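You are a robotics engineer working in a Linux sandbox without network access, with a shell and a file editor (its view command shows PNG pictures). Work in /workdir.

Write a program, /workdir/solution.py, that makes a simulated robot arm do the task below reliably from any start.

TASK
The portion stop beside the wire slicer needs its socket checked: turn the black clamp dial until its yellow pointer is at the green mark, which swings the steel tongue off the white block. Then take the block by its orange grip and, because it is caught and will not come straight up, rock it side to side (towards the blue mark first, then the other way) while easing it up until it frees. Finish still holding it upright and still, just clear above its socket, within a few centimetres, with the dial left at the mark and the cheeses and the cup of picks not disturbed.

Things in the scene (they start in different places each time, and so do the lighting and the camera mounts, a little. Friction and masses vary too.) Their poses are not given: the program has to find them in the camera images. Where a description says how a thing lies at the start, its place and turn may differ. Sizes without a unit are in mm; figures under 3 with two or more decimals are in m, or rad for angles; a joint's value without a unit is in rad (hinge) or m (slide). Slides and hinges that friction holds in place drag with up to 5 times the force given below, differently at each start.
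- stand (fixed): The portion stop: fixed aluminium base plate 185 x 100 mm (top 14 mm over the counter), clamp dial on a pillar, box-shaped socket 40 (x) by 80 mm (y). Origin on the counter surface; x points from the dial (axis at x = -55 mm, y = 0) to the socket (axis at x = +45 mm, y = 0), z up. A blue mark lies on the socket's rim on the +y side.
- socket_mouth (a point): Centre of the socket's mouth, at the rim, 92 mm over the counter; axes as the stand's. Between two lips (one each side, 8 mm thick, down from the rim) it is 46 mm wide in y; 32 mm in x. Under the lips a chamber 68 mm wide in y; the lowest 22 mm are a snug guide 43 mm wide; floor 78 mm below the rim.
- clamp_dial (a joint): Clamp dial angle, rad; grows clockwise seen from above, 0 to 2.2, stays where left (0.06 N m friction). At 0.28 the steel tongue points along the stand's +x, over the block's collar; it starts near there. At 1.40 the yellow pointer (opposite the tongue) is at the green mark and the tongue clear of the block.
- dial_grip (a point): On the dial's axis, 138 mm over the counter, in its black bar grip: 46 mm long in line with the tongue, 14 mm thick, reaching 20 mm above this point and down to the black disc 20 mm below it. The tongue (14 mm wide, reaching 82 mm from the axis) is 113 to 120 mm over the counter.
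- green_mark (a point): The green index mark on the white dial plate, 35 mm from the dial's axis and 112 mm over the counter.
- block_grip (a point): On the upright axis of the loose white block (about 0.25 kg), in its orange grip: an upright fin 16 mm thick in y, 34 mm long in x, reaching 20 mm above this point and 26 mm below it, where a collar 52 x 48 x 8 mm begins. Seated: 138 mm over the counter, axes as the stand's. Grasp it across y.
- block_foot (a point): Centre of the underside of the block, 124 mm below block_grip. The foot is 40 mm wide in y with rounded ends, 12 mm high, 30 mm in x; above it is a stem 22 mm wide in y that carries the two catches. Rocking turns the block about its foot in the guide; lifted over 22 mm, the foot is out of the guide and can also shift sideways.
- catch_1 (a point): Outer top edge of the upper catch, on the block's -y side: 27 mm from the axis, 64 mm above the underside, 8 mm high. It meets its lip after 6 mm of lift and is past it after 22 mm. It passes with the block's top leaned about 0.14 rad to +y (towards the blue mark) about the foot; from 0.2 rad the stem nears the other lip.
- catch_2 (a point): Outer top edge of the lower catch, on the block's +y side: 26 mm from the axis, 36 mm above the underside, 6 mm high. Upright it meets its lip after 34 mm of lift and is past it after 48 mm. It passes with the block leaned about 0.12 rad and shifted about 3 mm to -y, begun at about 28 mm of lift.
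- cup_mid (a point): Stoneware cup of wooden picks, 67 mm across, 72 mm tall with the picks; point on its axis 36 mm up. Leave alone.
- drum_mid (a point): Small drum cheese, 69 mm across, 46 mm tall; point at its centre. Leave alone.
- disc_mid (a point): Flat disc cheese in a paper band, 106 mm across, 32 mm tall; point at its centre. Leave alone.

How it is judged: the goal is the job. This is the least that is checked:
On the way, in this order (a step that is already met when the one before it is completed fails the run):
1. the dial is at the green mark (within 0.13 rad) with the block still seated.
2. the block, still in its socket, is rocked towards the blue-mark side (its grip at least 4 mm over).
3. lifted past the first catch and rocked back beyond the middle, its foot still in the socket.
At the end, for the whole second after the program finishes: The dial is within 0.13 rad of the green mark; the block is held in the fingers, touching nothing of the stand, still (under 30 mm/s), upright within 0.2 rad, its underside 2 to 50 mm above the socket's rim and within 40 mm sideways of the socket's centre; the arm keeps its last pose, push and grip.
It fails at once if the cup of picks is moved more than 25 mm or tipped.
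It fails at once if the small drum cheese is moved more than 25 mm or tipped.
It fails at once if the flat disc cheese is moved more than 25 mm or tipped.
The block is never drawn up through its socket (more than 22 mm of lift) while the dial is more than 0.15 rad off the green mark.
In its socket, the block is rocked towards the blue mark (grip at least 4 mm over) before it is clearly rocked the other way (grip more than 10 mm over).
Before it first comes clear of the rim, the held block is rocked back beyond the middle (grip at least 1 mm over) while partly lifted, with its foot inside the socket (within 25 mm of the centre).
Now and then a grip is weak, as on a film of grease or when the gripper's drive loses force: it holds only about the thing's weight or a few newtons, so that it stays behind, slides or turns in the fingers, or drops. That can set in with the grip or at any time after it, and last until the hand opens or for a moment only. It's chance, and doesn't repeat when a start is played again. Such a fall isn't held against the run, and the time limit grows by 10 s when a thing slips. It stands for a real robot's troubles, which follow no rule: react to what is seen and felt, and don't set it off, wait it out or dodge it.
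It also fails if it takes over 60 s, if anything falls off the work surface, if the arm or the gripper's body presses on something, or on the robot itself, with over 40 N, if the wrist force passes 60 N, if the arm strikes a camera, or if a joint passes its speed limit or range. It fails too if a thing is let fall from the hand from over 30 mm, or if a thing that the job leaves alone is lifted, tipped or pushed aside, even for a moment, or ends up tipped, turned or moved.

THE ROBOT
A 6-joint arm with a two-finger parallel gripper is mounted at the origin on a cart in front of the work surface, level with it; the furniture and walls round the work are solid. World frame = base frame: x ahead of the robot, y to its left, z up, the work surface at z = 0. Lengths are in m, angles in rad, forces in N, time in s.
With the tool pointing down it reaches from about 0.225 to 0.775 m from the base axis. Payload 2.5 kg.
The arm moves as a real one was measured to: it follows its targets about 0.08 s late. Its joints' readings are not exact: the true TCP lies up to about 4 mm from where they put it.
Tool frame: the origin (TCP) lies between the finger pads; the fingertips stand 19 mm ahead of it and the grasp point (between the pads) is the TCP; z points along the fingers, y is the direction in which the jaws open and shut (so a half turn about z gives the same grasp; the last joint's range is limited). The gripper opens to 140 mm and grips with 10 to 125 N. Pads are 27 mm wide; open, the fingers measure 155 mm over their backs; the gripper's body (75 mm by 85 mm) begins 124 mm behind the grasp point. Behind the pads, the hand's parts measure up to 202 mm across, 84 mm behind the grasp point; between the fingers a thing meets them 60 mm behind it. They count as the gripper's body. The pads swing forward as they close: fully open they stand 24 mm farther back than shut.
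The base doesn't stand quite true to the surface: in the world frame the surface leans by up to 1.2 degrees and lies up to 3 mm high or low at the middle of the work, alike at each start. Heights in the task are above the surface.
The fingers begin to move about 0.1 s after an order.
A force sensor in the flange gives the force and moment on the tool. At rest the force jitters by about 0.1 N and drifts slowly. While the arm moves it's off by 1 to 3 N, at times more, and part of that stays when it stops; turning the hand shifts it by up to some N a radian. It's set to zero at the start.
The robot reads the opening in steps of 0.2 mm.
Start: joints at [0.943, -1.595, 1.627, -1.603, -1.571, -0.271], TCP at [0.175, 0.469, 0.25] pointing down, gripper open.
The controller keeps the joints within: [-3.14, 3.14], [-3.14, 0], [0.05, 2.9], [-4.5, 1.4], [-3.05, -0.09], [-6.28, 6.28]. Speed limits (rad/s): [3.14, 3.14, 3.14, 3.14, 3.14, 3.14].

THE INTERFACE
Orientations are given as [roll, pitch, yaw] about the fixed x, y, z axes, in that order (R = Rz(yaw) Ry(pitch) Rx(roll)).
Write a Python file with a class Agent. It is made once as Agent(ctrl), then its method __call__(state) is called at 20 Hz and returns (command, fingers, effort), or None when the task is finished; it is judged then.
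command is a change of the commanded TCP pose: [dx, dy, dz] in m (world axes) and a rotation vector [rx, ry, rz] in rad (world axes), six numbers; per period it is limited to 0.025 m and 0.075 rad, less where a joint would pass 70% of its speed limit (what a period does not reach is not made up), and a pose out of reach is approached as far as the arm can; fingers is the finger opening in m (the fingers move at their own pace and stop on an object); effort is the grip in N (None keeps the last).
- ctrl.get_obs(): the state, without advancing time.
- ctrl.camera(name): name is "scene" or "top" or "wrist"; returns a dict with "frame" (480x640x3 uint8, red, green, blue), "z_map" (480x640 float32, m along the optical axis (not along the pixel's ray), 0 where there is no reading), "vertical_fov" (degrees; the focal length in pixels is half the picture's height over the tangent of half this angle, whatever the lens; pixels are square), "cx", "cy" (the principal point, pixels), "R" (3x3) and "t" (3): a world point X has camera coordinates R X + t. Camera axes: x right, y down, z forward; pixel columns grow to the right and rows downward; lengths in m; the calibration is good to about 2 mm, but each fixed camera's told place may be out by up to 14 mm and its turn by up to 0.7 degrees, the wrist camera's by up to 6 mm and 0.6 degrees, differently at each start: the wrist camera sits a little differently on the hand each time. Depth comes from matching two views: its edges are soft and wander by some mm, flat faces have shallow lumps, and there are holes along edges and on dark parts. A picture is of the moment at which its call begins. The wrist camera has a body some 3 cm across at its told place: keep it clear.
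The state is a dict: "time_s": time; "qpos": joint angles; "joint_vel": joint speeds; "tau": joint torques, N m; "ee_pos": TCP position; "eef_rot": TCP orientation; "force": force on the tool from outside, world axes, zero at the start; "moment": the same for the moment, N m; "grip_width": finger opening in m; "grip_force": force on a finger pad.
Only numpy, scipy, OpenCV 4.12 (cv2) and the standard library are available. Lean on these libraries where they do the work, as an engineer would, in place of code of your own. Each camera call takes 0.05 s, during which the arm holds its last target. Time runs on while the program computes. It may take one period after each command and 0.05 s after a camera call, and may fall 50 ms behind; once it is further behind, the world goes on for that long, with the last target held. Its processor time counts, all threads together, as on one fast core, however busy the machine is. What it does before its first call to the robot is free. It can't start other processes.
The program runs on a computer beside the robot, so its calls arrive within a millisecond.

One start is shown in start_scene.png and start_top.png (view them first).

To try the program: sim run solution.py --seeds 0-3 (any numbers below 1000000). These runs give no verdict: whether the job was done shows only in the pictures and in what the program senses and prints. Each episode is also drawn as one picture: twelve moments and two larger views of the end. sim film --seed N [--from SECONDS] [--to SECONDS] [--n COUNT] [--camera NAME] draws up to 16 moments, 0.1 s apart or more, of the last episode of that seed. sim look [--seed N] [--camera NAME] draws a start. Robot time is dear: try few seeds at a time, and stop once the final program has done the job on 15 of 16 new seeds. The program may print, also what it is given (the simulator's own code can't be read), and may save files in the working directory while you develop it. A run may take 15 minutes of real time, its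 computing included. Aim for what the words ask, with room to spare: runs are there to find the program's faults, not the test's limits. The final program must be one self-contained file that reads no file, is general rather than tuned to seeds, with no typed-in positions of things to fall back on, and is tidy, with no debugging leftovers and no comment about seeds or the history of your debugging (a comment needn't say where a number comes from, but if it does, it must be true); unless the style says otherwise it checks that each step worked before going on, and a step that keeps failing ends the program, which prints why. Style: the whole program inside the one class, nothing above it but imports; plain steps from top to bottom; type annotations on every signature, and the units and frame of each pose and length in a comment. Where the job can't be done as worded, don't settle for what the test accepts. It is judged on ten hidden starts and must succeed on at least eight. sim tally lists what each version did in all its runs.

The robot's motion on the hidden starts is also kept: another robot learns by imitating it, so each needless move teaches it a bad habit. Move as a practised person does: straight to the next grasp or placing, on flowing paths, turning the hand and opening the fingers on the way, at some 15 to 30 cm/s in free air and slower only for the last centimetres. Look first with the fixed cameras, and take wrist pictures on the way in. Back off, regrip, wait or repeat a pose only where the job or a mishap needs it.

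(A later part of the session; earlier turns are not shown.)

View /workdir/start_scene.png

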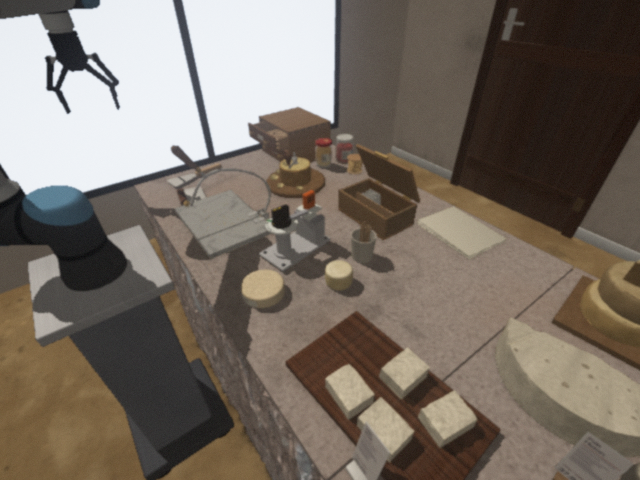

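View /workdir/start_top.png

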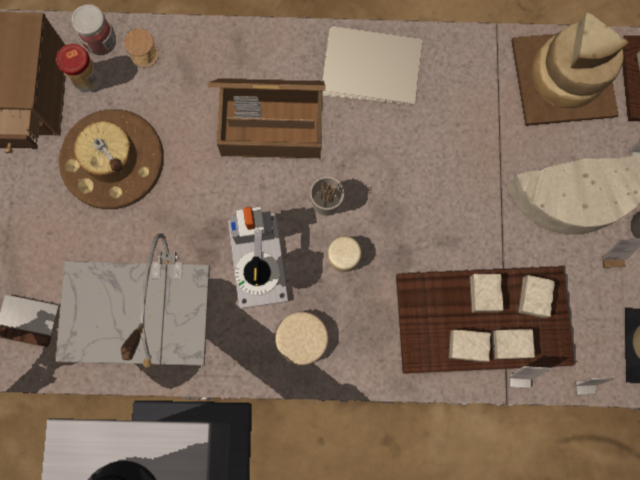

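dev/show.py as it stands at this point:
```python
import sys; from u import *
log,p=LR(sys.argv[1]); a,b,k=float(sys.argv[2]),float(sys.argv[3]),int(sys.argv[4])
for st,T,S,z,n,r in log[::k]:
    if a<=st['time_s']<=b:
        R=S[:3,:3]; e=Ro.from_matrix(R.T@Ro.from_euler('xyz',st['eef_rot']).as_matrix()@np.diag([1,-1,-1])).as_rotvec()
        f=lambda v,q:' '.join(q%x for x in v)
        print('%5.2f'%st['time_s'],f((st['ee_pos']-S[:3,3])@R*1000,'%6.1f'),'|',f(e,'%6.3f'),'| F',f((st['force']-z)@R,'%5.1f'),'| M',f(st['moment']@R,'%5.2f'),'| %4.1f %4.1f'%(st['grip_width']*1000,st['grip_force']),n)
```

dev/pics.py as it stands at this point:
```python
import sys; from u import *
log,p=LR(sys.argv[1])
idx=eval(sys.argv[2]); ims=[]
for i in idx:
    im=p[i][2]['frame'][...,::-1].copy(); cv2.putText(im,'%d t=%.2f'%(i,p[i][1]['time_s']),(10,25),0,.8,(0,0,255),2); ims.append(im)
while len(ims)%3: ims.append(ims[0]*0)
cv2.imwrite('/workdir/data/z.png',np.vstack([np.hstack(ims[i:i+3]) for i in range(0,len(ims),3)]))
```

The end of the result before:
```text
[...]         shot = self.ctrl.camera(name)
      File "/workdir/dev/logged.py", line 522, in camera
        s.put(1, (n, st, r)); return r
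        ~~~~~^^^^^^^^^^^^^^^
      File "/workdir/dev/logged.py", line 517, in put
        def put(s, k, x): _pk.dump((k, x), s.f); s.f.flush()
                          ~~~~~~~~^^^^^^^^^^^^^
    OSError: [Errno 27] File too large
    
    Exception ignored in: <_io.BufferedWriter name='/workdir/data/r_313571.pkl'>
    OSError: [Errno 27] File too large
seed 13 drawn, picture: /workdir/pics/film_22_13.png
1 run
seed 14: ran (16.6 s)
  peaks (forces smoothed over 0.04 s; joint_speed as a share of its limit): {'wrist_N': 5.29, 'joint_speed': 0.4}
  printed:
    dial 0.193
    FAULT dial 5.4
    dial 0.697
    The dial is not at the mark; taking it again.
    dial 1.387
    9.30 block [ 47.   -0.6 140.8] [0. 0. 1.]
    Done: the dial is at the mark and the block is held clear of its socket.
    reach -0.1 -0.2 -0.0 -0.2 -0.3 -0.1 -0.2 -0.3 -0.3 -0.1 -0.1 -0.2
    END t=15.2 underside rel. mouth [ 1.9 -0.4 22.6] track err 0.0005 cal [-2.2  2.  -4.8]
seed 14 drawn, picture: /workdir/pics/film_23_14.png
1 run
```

```bash
cd /workdir; python3 dev/show.py 10 12.3 20 1 | cut -c1-170|sed 's/free_block.//'; echo; python3 dev/show.py 11 13.2 20 2 | cut -c1-170|sed 's/free_block.//'; cd dev; python3 pics.py 10 "range(-6,0)"; cp ../data/z.png ../data/z10.png; python3 pics.py 11 "range(16,25)"
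```

View /workdir/data/z10.png

View /workdir/data/z.png

```text
12.30   47.1   -0.0  199.6 |  0.002  0.001  0.000 | F   0.7  -0.0  -3.7 | M  0.09  0.01  0.01 | 14.7 50.8 rock_out ph 3.60 reach 118.3
12.35   47.1    0.2  201.6 |  0.001  0.001  0.000 | F   1.4   0.3  -3.2 | M  0.02  0.03  0.01 | 14.7 50.8 rock_out ph 3.65 reach 118.3
12.45   47.2    0.0  205.2 |  0.000  0.000  0.000 | F   0.7  -0.3  -2.9 | M -0.03  0.04  0.01 | 14.7 50.8 rock_out ph 3.70 reach 118.3
12.50   47.0    0.0  207.3 |  0.000  0.001  0.000 | F  -0.0  -0.2  -2.9 | M -0.01  0.06 -0.02 | 14.7 30.0 rock_out ph 3.75 reach 118.3
12.60   47.2   -0.1  212.2 | -0.000 -0.000  0.000 | F   0.3   0.6  -1.1 | M -0.02  0.03 -0.02 | 17.5 30.0 rock_out ph 3.80 reach 118.3
12.65   47.1   -0.2  214.7 | -0.000  0.000 -0.000 | F   2.3   4.8  -1.1 | M  1.14 -0.25 -0.04 | 17.5 30.0 rock_out ph 3.30 reach 144.6
12.75   47.3   -0.4  219.6 |  0.002 -0.001  0.000 | F   0.7   2.5   0.4 | M  0.25  0.05  0.00 | 17.5 30.0 rock_out ph 3.35 reach 144.6
12.80   47.3   -1.9  220.5 |  0.012 -0.000  0.001 | F   1.1  -1.2  -1.1 | M -0.35  0.04 -0.00 | 17.5 30.0 rock_out ph 3.13 reach 151.6
12.90   47.2   -3.7  222.2 |  0.021 -0.000 -0.000 | F   0.5   2.8  -0.4 | M  0.21  0.03 -0.02 | 17.5 30.0 rock_out ph 3.13 reach 151.6
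12.95   47.2   -5.6  222.8 |  0.034  0.000  0.001 | F   0.9   1.5  -0.1 | M -0.00  0.05 -0.00 | 17.5 30.0 set_down ph 2.88 reach 156.2
13.10   47.2  -11.2  223.5 |  0.061  0.000 -0.000 | F   0.1   2.8  -0.7 | M  0.11  0.03 -0.02 | 17.5 30.0 set_down ph 2.88 reach 156.2
13.15   47.2  -13.1  223.5 |  0.074 -0.000  0.001 | F  -0.1   1.9  -0.4 | M -0.11  0.05 -0.01 | 17.5 30.0 set_down ph 2.84 reach 157.3
13.25   47.2  -18.6  223.1 |  0.099  0.000 -0.000 | F   0.6   1.0   0.6 | M -0.31  0.08 -0.02 |  9.7 30.0 set_down ph 2.74 reach 157.3
13.30   47.3  -20.7  222.6 |  0.111 -0.000  0.000 | F   0.3  -1.7   0.2 | M -0.58  0.05 -0.02 |  7.4 30.0 go_over_fallen_block/release ph 2.74 reach 157.3
13.35   47.5  -22.8  221.3 |  0.116 -0.002 -0.001 | F  -0.6  -5.8  15.2 | M -1.22  0.33  0.05 |  7.4 30.0 go_over_fallen_block/release ph 2.74 reach 157.3
13.40   47.7  -23.4  221.0 |  0.117 -0.003 -0.001 | F  -0.6  -4.8  16.3 | M -1.00  0.47  0.06 |  7.4 106.8 go_over_fallen_block/release ph 2.74 reach 157.3
13.45   47.5  -23.2  220.6 |  0.118 -0.002 -0.001 | F   0.7   0.7   0.6 | M -0.13  0.03 -0.01 | 17.5  0.0 go_over_fallen_block/release ph 2.74 reach 157.3
13.50   47.2  -22.7  219.8 |  0.120 -0.000 -0.000 | F   0.5  -0.3  -0.9 | M -0.57  0.07 -0.01 | 29.9  0.4 go_over_fallen_block/stay ph 2.74 reach 157.3
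13.55   47.2  -22.5  219.5 |  0.120 -0.000 -0.000 | F   0.7   0.8   0.6 | M -0.27  0.05 -0.01 | 42.3  0.0 go_over_fallen_block/stay ph 2.74 reach 157.3
13.60   47.2  -22.4  219.5 |  0.120 -0.000 -0.000 | F   0.8   0.5   0.6 | M -0.27  0.05 -0.00 | 44.9  0.0 go_over_fallen_block/stay ph 2.74 reach 157.3
13.65   47.2  -22.4  219.5 |  0.120 -0.000 -0.000 | F   0.4   0.4   0.2 | M -0.27  0.05 -0.01 | 45.1  0.0 go_over_fallen_block/glide ph 2.74 reach 157.3
13.75   47.2  -22.5  219.5 |  0.120 -0.000  0.000 | F   0.4   1.4   0.5 | M -0.20  0.06 -0.01 | 45.1  0.0 go_over_fallen_block/glide ph 2.74 reach 157.3
13.80   47.3  -23.1  219.3 |  0.121 -0.000  0.000 | F   0.6   1.1   0.4 | M -0.15  0.07 -0.00 | 45.1  0.0 go_over_fallen_block/glide ph 2.74 reach 157.3
13.85   47.4  -24.7  218.9 |  0.126 -0.000  0.001 | F   0.9   1.6   0.2 | M -0.06  0.06 -0.01 | 45.1  0.0 go_over_fallen_block/glide ph 2.74 reach 157.3
13.90   47.6  -27.1  218.1 |  0.141  0.000  0.001 | F   0.9   3.5   0.3 | M  0.02  0.07 -0.01 | 45.1  0.0 go_over_fallen_block/glide ph 2.74 reach 157.3
13.95   47.9  -30.5  217.1 |  0.170  0.001  0.002 | F  -0.4   2.9   0.2 | M -0.06  0.06  0.00 | 45.1  0.0 go_over_fallen_block/glide ph 2.74 reach 157.3
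14.00   48.2  -34.7  215.9 |  0.213  0.002  0.002 | F  -0.1   2.8   0.2 | M -0.28  0.05 -0.02 | 45.1  0.0 go_over_fallen_block/glide ph 2.74 reach 157.3
14.05   48.5  -39.3  214.5 |  0.265  0.003  0.002 | F  -0.6   0.9  -0.0 | M -0.48  0.05 -0.03 | 45.1  0.0 go_over_fallen_block/glide ph 2.74 reach 157.3
14.10   48.7  -44.1  213.0 |  0.320  0.005  0.001 | F   0.8  -0.3  -0.0 | M -0.73  0.03 -0.02 | 45.1  0.0 go_over_fallen_block/glide ph 2.74 reach 157.3
14.15   49.0  -48.7  211.6 |  0.370  0.006  0.000 | F   0.2  -0.9  -0.1 | M -0.91  0.04 -0.03 | 45.1  0.0 go_over_fallen_block/glide ph 2.74 reach 157.3
14.20   49.2  -52.7  210.3 |  0.410  0.006 -0.000 | F   0.3  -0.9   0.1 | M -1.02  0.04 -0.03 | 45.1  0.0 go_over_fallen_block/glide ph 2.74 reach 157.3
14.25   49.4  -56.1  209.3 |  0.440  0.007 -0.001 | F   0.8  -0.6  -0.2 | M -1.04  0.04 -0.04 | 45.1  0.0 go_over_fallen_block/glide ph 2.74 reach 157.3
14.30   49.7  -58.9  208.4 |  0.460  0.007 -0.001 | F  -0.4   0.5   0.6 | M -1.06  0.03 -0.05 | 45.1  0.0 go_over_fallen_block/glide ph 2.74 reach 157.3
14.35   49.8  -61.0  207.8 |  0.472  0.007 -0.001 | F  -0.2   0.3   0.6 | M -1.03  0.04 -0.05 | 45.1  0.0 go_over_fallen_block/glide ph 2.74 reach 157.3
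14.40   50.0  -62.5  207.4 |  0.477  0.007 -0.001 | F  -0.4  -0.0   0.4 | M -1.01  0.03 -0.03 | 45.1  0.0 go_over_fallen_block/glide ph 2.74 reach 157.3
14.45   50.1  -63.5  207.2 |  0.479  0.007 -0.001 | F  -0.1  -0.3   0.6 | M -0.99  0.03 -0.03 | 45.1  0.0  ph 2.74 reach 157.3

13.20   46.9    1.4  230.9 |  0.000  0.000  0.000 | F  -0.6   0.6  -3.9 | M  0.05 -0.03  0.03 | 14.7 49.3 rock_out ph 4.10 reach 118.1
13.30   46.8    1.5  233.3 |  0.000  0.001  0.000 | F  -0.9   0.2  -3.4 | M  0.05 -0.02  0.01 | 14.7 30.0 rock_out ph 4.20 reach 118.1
13.45   46.9    1.4  236.2 | -0.000  0.000 -0.000 | F  -0.1   1.7  -1.5 | M  0.42 -0.07  0.05 | 17.5 30.0 rock_out ph 3.66 reach 150.2
13.60   46.8    1.4  239.8 |  0.000  0.001  0.000 | F  -1.6  -0.2  -1.2 | M  0.05 -0.01  0.02 | 17.5 30.0 rock_out ph 3.88 reach 141.2
13.75   46.9    1.4  246.8 |  0.000  0.000  0.000 | F  -0.7   0.0  -1.0 | M  0.04  0.01  0.02 | 17.5 30.0 set_down ph 3.50 reach 164.2
13.95   47.2    1.2  248.1 |  0.001 -0.001  0.000 | F  -0.3   2.2   0.1 | M  0.23 -0.02  0.03 | 17.5 30.0 set_down ph 1.25 reach 202.2
14.10   46.9    1.7  242.9 | -0.004  0.001 -0.001 | F  -1.2   1.7   0.4 | M  0.24 -0.04  0.02 |  0.2 30.0 go_over_fallen_block/release ph 1.25 reach 202.2
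14.20   46.9    3.8  243.1 | -0.010  0.000  0.000 | F  -0.3   0.6   0.5 | M  0.10 -0.02  0.03 |  9.9  0.0 go_over_fallen_block/release ph 1.25 reach 202.2
14.30   47.0    3.7  243.1 | -0.011 -0.000  0.000 | F  -0.6   0.5   0.2 | M  0.08 -0.01  0.03 | 35.0  0.0 go_over_fallen_block/stay ph 1.25 reach 202.2
14.40   47.0    3.7  243.1 | -0.011  0.000  0.000 | F  -0.7   0.3   0.4 | M  0.07 -0.01  0.04 | 45.1  0.0 go_over_fallen_block/stay ph 1.25 reach 202.2
14.55   47.0    3.7  243.0 | -0.011 -0.000 -0.000 | F  -0.5  -0.3   0.9 | M  0.01 -0.01  0.03 | 45.1  0.0 go_over_fallen_block/glide ph 1.25 reach 202.2
14.65   47.2    6.1  240.4 | -0.016 -0.000 -0.001 | F  -0.9  -0.5   1.6 | M -0.13 -0.02  0.03 | 45.1  0.0 go_over_fallen_block/glide ph 1.25 reach 202.2
14.75   47.6   12.3  233.5 | -0.053 -0.000 -0.001 | F  -1.1  -0.4   0.3 | M -0.12 -0.01  0.03 | 45.1  0.0 go_over_fallen_block/glide ph 1.25 reach 202.2
14.85   47.9   21.5  223.9 | -0.139  0.001 -0.001 | F  -1.7   2.1   0.9 | M  0.21 -0.01  0.03 | 45.1  0.0 go_over_fallen_block/glide ph 1.25 reach 202.2
14.95   48.4   31.3  214.1 | -0.251  0.002 -0.001 | F   0.5   2.2   1.3 | M  0.52 -0.01  0.05 | 45.1  0.0 go_over_fallen_block/glide ph 1.25 reach 202.2
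15.05   48.8   41.0  204.8 | -0.354  0.002  0.000 | F  -0.7   3.4  -0.0 | M  0.92 -0.02  0.06 | 45.1  0.0 go_over_fallen_block/glide ph 1.25 reach 202.2
15.15   49.2   48.8  197.2 | -0.420  0.001  0.001 | F  -1.0   3.9   0.1 | M  1.03 -0.01  0.05 | 45.1  0.0 go_over_fallen_block/glide ph 1.25 reach 202.2
15.25   49.6   54.0  191.9 | -0.449  0.001  0.001 | F  -0.8   3.8  -1.2 | M  1.01 -0.01  0.07 | 45.1  0.0 go_over_fallen_block/glide ph 1.25 reach 202.2
15.35   49.8   56.9  188.7 | -0.457  0.001  0.001 | F  -0.9   3.3  -0.9 | M  1.01 -0.02  0.05 | 45.1  0.0 take_block/descend/glide ph 1.25 reach 202.2
15.50   49.9   56.7  186.9 | -0.459  0.000  0.000 | F  -1.0   3.0   0.7 | M  0.91 -0.02  0.06 | 45.1  0.0 take_block/descend/glide ph 1.25 reach 202.2
15.60   49.6   53.2  180.7 | -0.461 -0.001 -0.000 | F  -0.2   3.9   1.4 | M  0.90 -0.02  0.07 | 45.1  0.0 take_block/descend/glide ph 1.25 reach 202.2
15.70   48.4   47.2  169.8 | -0.466 -0.001  0.000 | F  -0.5   2.7   0.1 | M  0.91  0.01  0.07 | 45.1  0.0 take_block/descend/glide ph 1.25 reach 202.2
15.80   47.8   42.1  160.2 | -0.471 -0.002  0.000 | F  -0.6   2.4   0.0 | M  0.92  0.01  0.06 | 45.1  0.0 take_block/descend/glide ph 1.25 reach 202.2
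15.90   47.6   38.7  153.6 | -0.474 -0.002  0.000 | F  -0.7   2.0  -0.8 | M  0.93  0.00  0.06 | 45.1  0.0 take_block/descend/glide ph 1.25 reach 202.2
16.00   47.6   36.9  150.3 | -0.474 -0.002 -0.000 | F  -0.3   3.1  -1.0 | M  0.92  0.01  0.06 | 45.1  0.0 take_block/grip/stay ph 1.25 reach 202.2
16.10   47.7   36.6  149.8 | -0.474 -0.002 -0.000 | F   0.1   0.1  -0.2 | M  0.92  0.00  0.07 | 35.2  0.0 take_block/grip ph 1.25 reach 202.2
16.20   47.8   37.1  149.7 | -0.473 -0.003  0.000 | F   0.4   8.2  -1.3 | M  3.70  0.03  0.08 | 15.9 14.5 take_block/grip ph 1.25 reach 202.2
16.30   47.8   37.7  149.7 | -0.473 -0.003  0.001 | F   1.1   4.8  -0.6 | M  2.84 -0.24  0.22 | 14.7 53.5 rock_out ph 2.44 reach 118.3
16.45   47.6   36.6  150.3 | -0.458 -0.002  0.001 | F   0.0   1.3  -4.1 | M  1.60 -0.01  0.08 | 14.7 54.0 rock_out ph 2.44 reach 118.3
16.55   47.5   33.3  152.8 | -0.421 -0.001  0.001 | F   1.0  -0.7  -3.4 | M  1.37 -0.01  0.07 | 14.7 53.9 rock_out ph 2.44 reach 118.3
16.65   47.5   29.7  155.4 | -0.382 -0.001  0.000 | F   0.3  -0.8  -3.6 | M  1.25 -0.01  0.06 | 14.7 53.9 rock_out ph 2.44 reach 118.3
16.75   47.4   26.3  157.8 | -0.342 -0.001  0.000 | F   0.1  -0.9  -3.6 | M  1.13 -0.01  0.05 | 14.7 53.9 rock_out ph 2.44 reach 118.3
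16.90   47.3   22.7  159.9 | -0.299 -0.001  0.000 | F   0.3   0.6  -3.4 | M  1.16  0.01  0.05 | 14.7 54.0 rock_out ph 2.44 reach 118.3
17.00   47.3   19.4  161.8 | -0.262 -0.001  0.000 | F   0.4  -0.7  -3.5 | M  0.89 -0.02  0.06 | 14.7 53.9 rock_out ph 2.44 reach 118.3
17.10   47.2   15.7  163.7 | -0.222 -0.001  0.000 | F   0.4  -2.1  -3.4 | M  0.76 -0.02  0.05 | 14.7 54.0 rock_out ph 2.44 reach 118.3
17.20   47.2   12.1  165.3 | -0.182 -0.000  0.000 | F   0.6  -2.1  -3.4 | M  0.64 -0.01  0.05 | 14.7 54.0 rock_out ph 2.44 reach 118.3
17.35   47.1    8.3  166.7 | -0.140 -0.000  0.000 | F   0.3  -0.9  -3.6 | M  0.63  0.02  0.05 | 14.7 54.1 rock_out ph 2.44 reach 118.3
17.45   47.1    4.8  167.9 | -0.102  0.000  0.000 | F   0.6  -2.7  -3.4 | M  0.39 -0.01  0.03 | 14.7 54.0 rock_out ph 2.44 reach 118.3
17.55   47.0    1.1  168.9 | -0.062  0.000  0.000 | F   1.5  -1.7  -3.2 | M  0.25 -0.01  0.04 | 14.7 54.1 rock_out ph 2.44 reach 118.3
17.65   47.0   -2.7  169.8 | -0.022  0.000  0.000 | F   1.0  -2.0  -3.5 | M  0.13 -0.00  0.04 | 14.7 54.1 rock_out ph 2.44 reach 118.3
17.80   46.9   -6.5  170.5 |  0.020  0.001  0.000 | F   0.8  -1.3  -2.1 | M  0.13 -0.02  0.03 | 14.7 54.1 rock_out ph 2.44 reach 118.3
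17.90   46.9  -10.0  170.9 |  0.058  0.001  0.000 | F   0.2  -3.1  -1.6 | M -0.12 -0.01  0.03 | 14.7 54.1 rock_out ph 2.44 reach 118.3
18.00   46.8  -13.8  171.3 |  0.097  0.001  0.000 | F   0.9  -4.3  -4.1 | M -0.35 -0.01  0.02 | 14.7 54.1 rock_out ph 2.54 reach 118.3
18.10   46.8  -16.4  173.0 |  0.118  0.001 -0.001 | F   0.3  -4.1  -3.8 | M -0.46 -0.00  0.03 | 14.7 54.1 rock_out ph 2.64 reach 118.3
18.25   46.8  -16.3  176.2 |  0.120  0.001 -0.000 | F   0.8  -2.8  -4.3 | M -0.33  0.00  0.02 | 14.7 54.1 rock_out ph 2.74 reach 118.3
18.35   46.8  -16.4  179.5 |  0.120  0.001 -0.000 | F   0.9  -3.4  -3.6 | M -0.33 -0.02  0.02 | 14.7 54.1 rock_out ph 2.84 reach 118.3
18.45   46.9  -16.4  182.8 |  0.120  0.001 -0.000 | F  -0.1  -3.6  -4.3 | M -0.33 -0.02  0.01 | 14.7 54.1 rock_out ph 2.94 reach 118.3
18.55   46.9  -16.3  185.7 |  0.118  0.001 -0.000 | F   0.6  -4.0  -3.6 | M -0.43 -0.01  0.02 | 14.7 54.1 rock_out ph 3.04 reach 118.3
18.70   46.9  -14.7  188.2 |  0.105  0.001 -0.000 | F   0.8  -3.9  -3.9 | M -0.43 -0.00  0.03 | 14.7 54.2 rock_out ph 3.14 reach 118.3
18.80   46.9  -11.4  190.3 |  0.082  0.001 -0.000 | F   0.3  -3.7  -3.5 | M -0.25 -0.03  0.02 | 14.7 54.2 rock_out ph 3.24 reach 118.3
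18.90   46.9   -7.0  192.6 |  0.054  0.001 -0.000 | F   0.9  -3.3  -2.3 | M -0.11 -0.02  0.03 | 14.7 54.2 rock_out ph 3.34 reach 118.3
```

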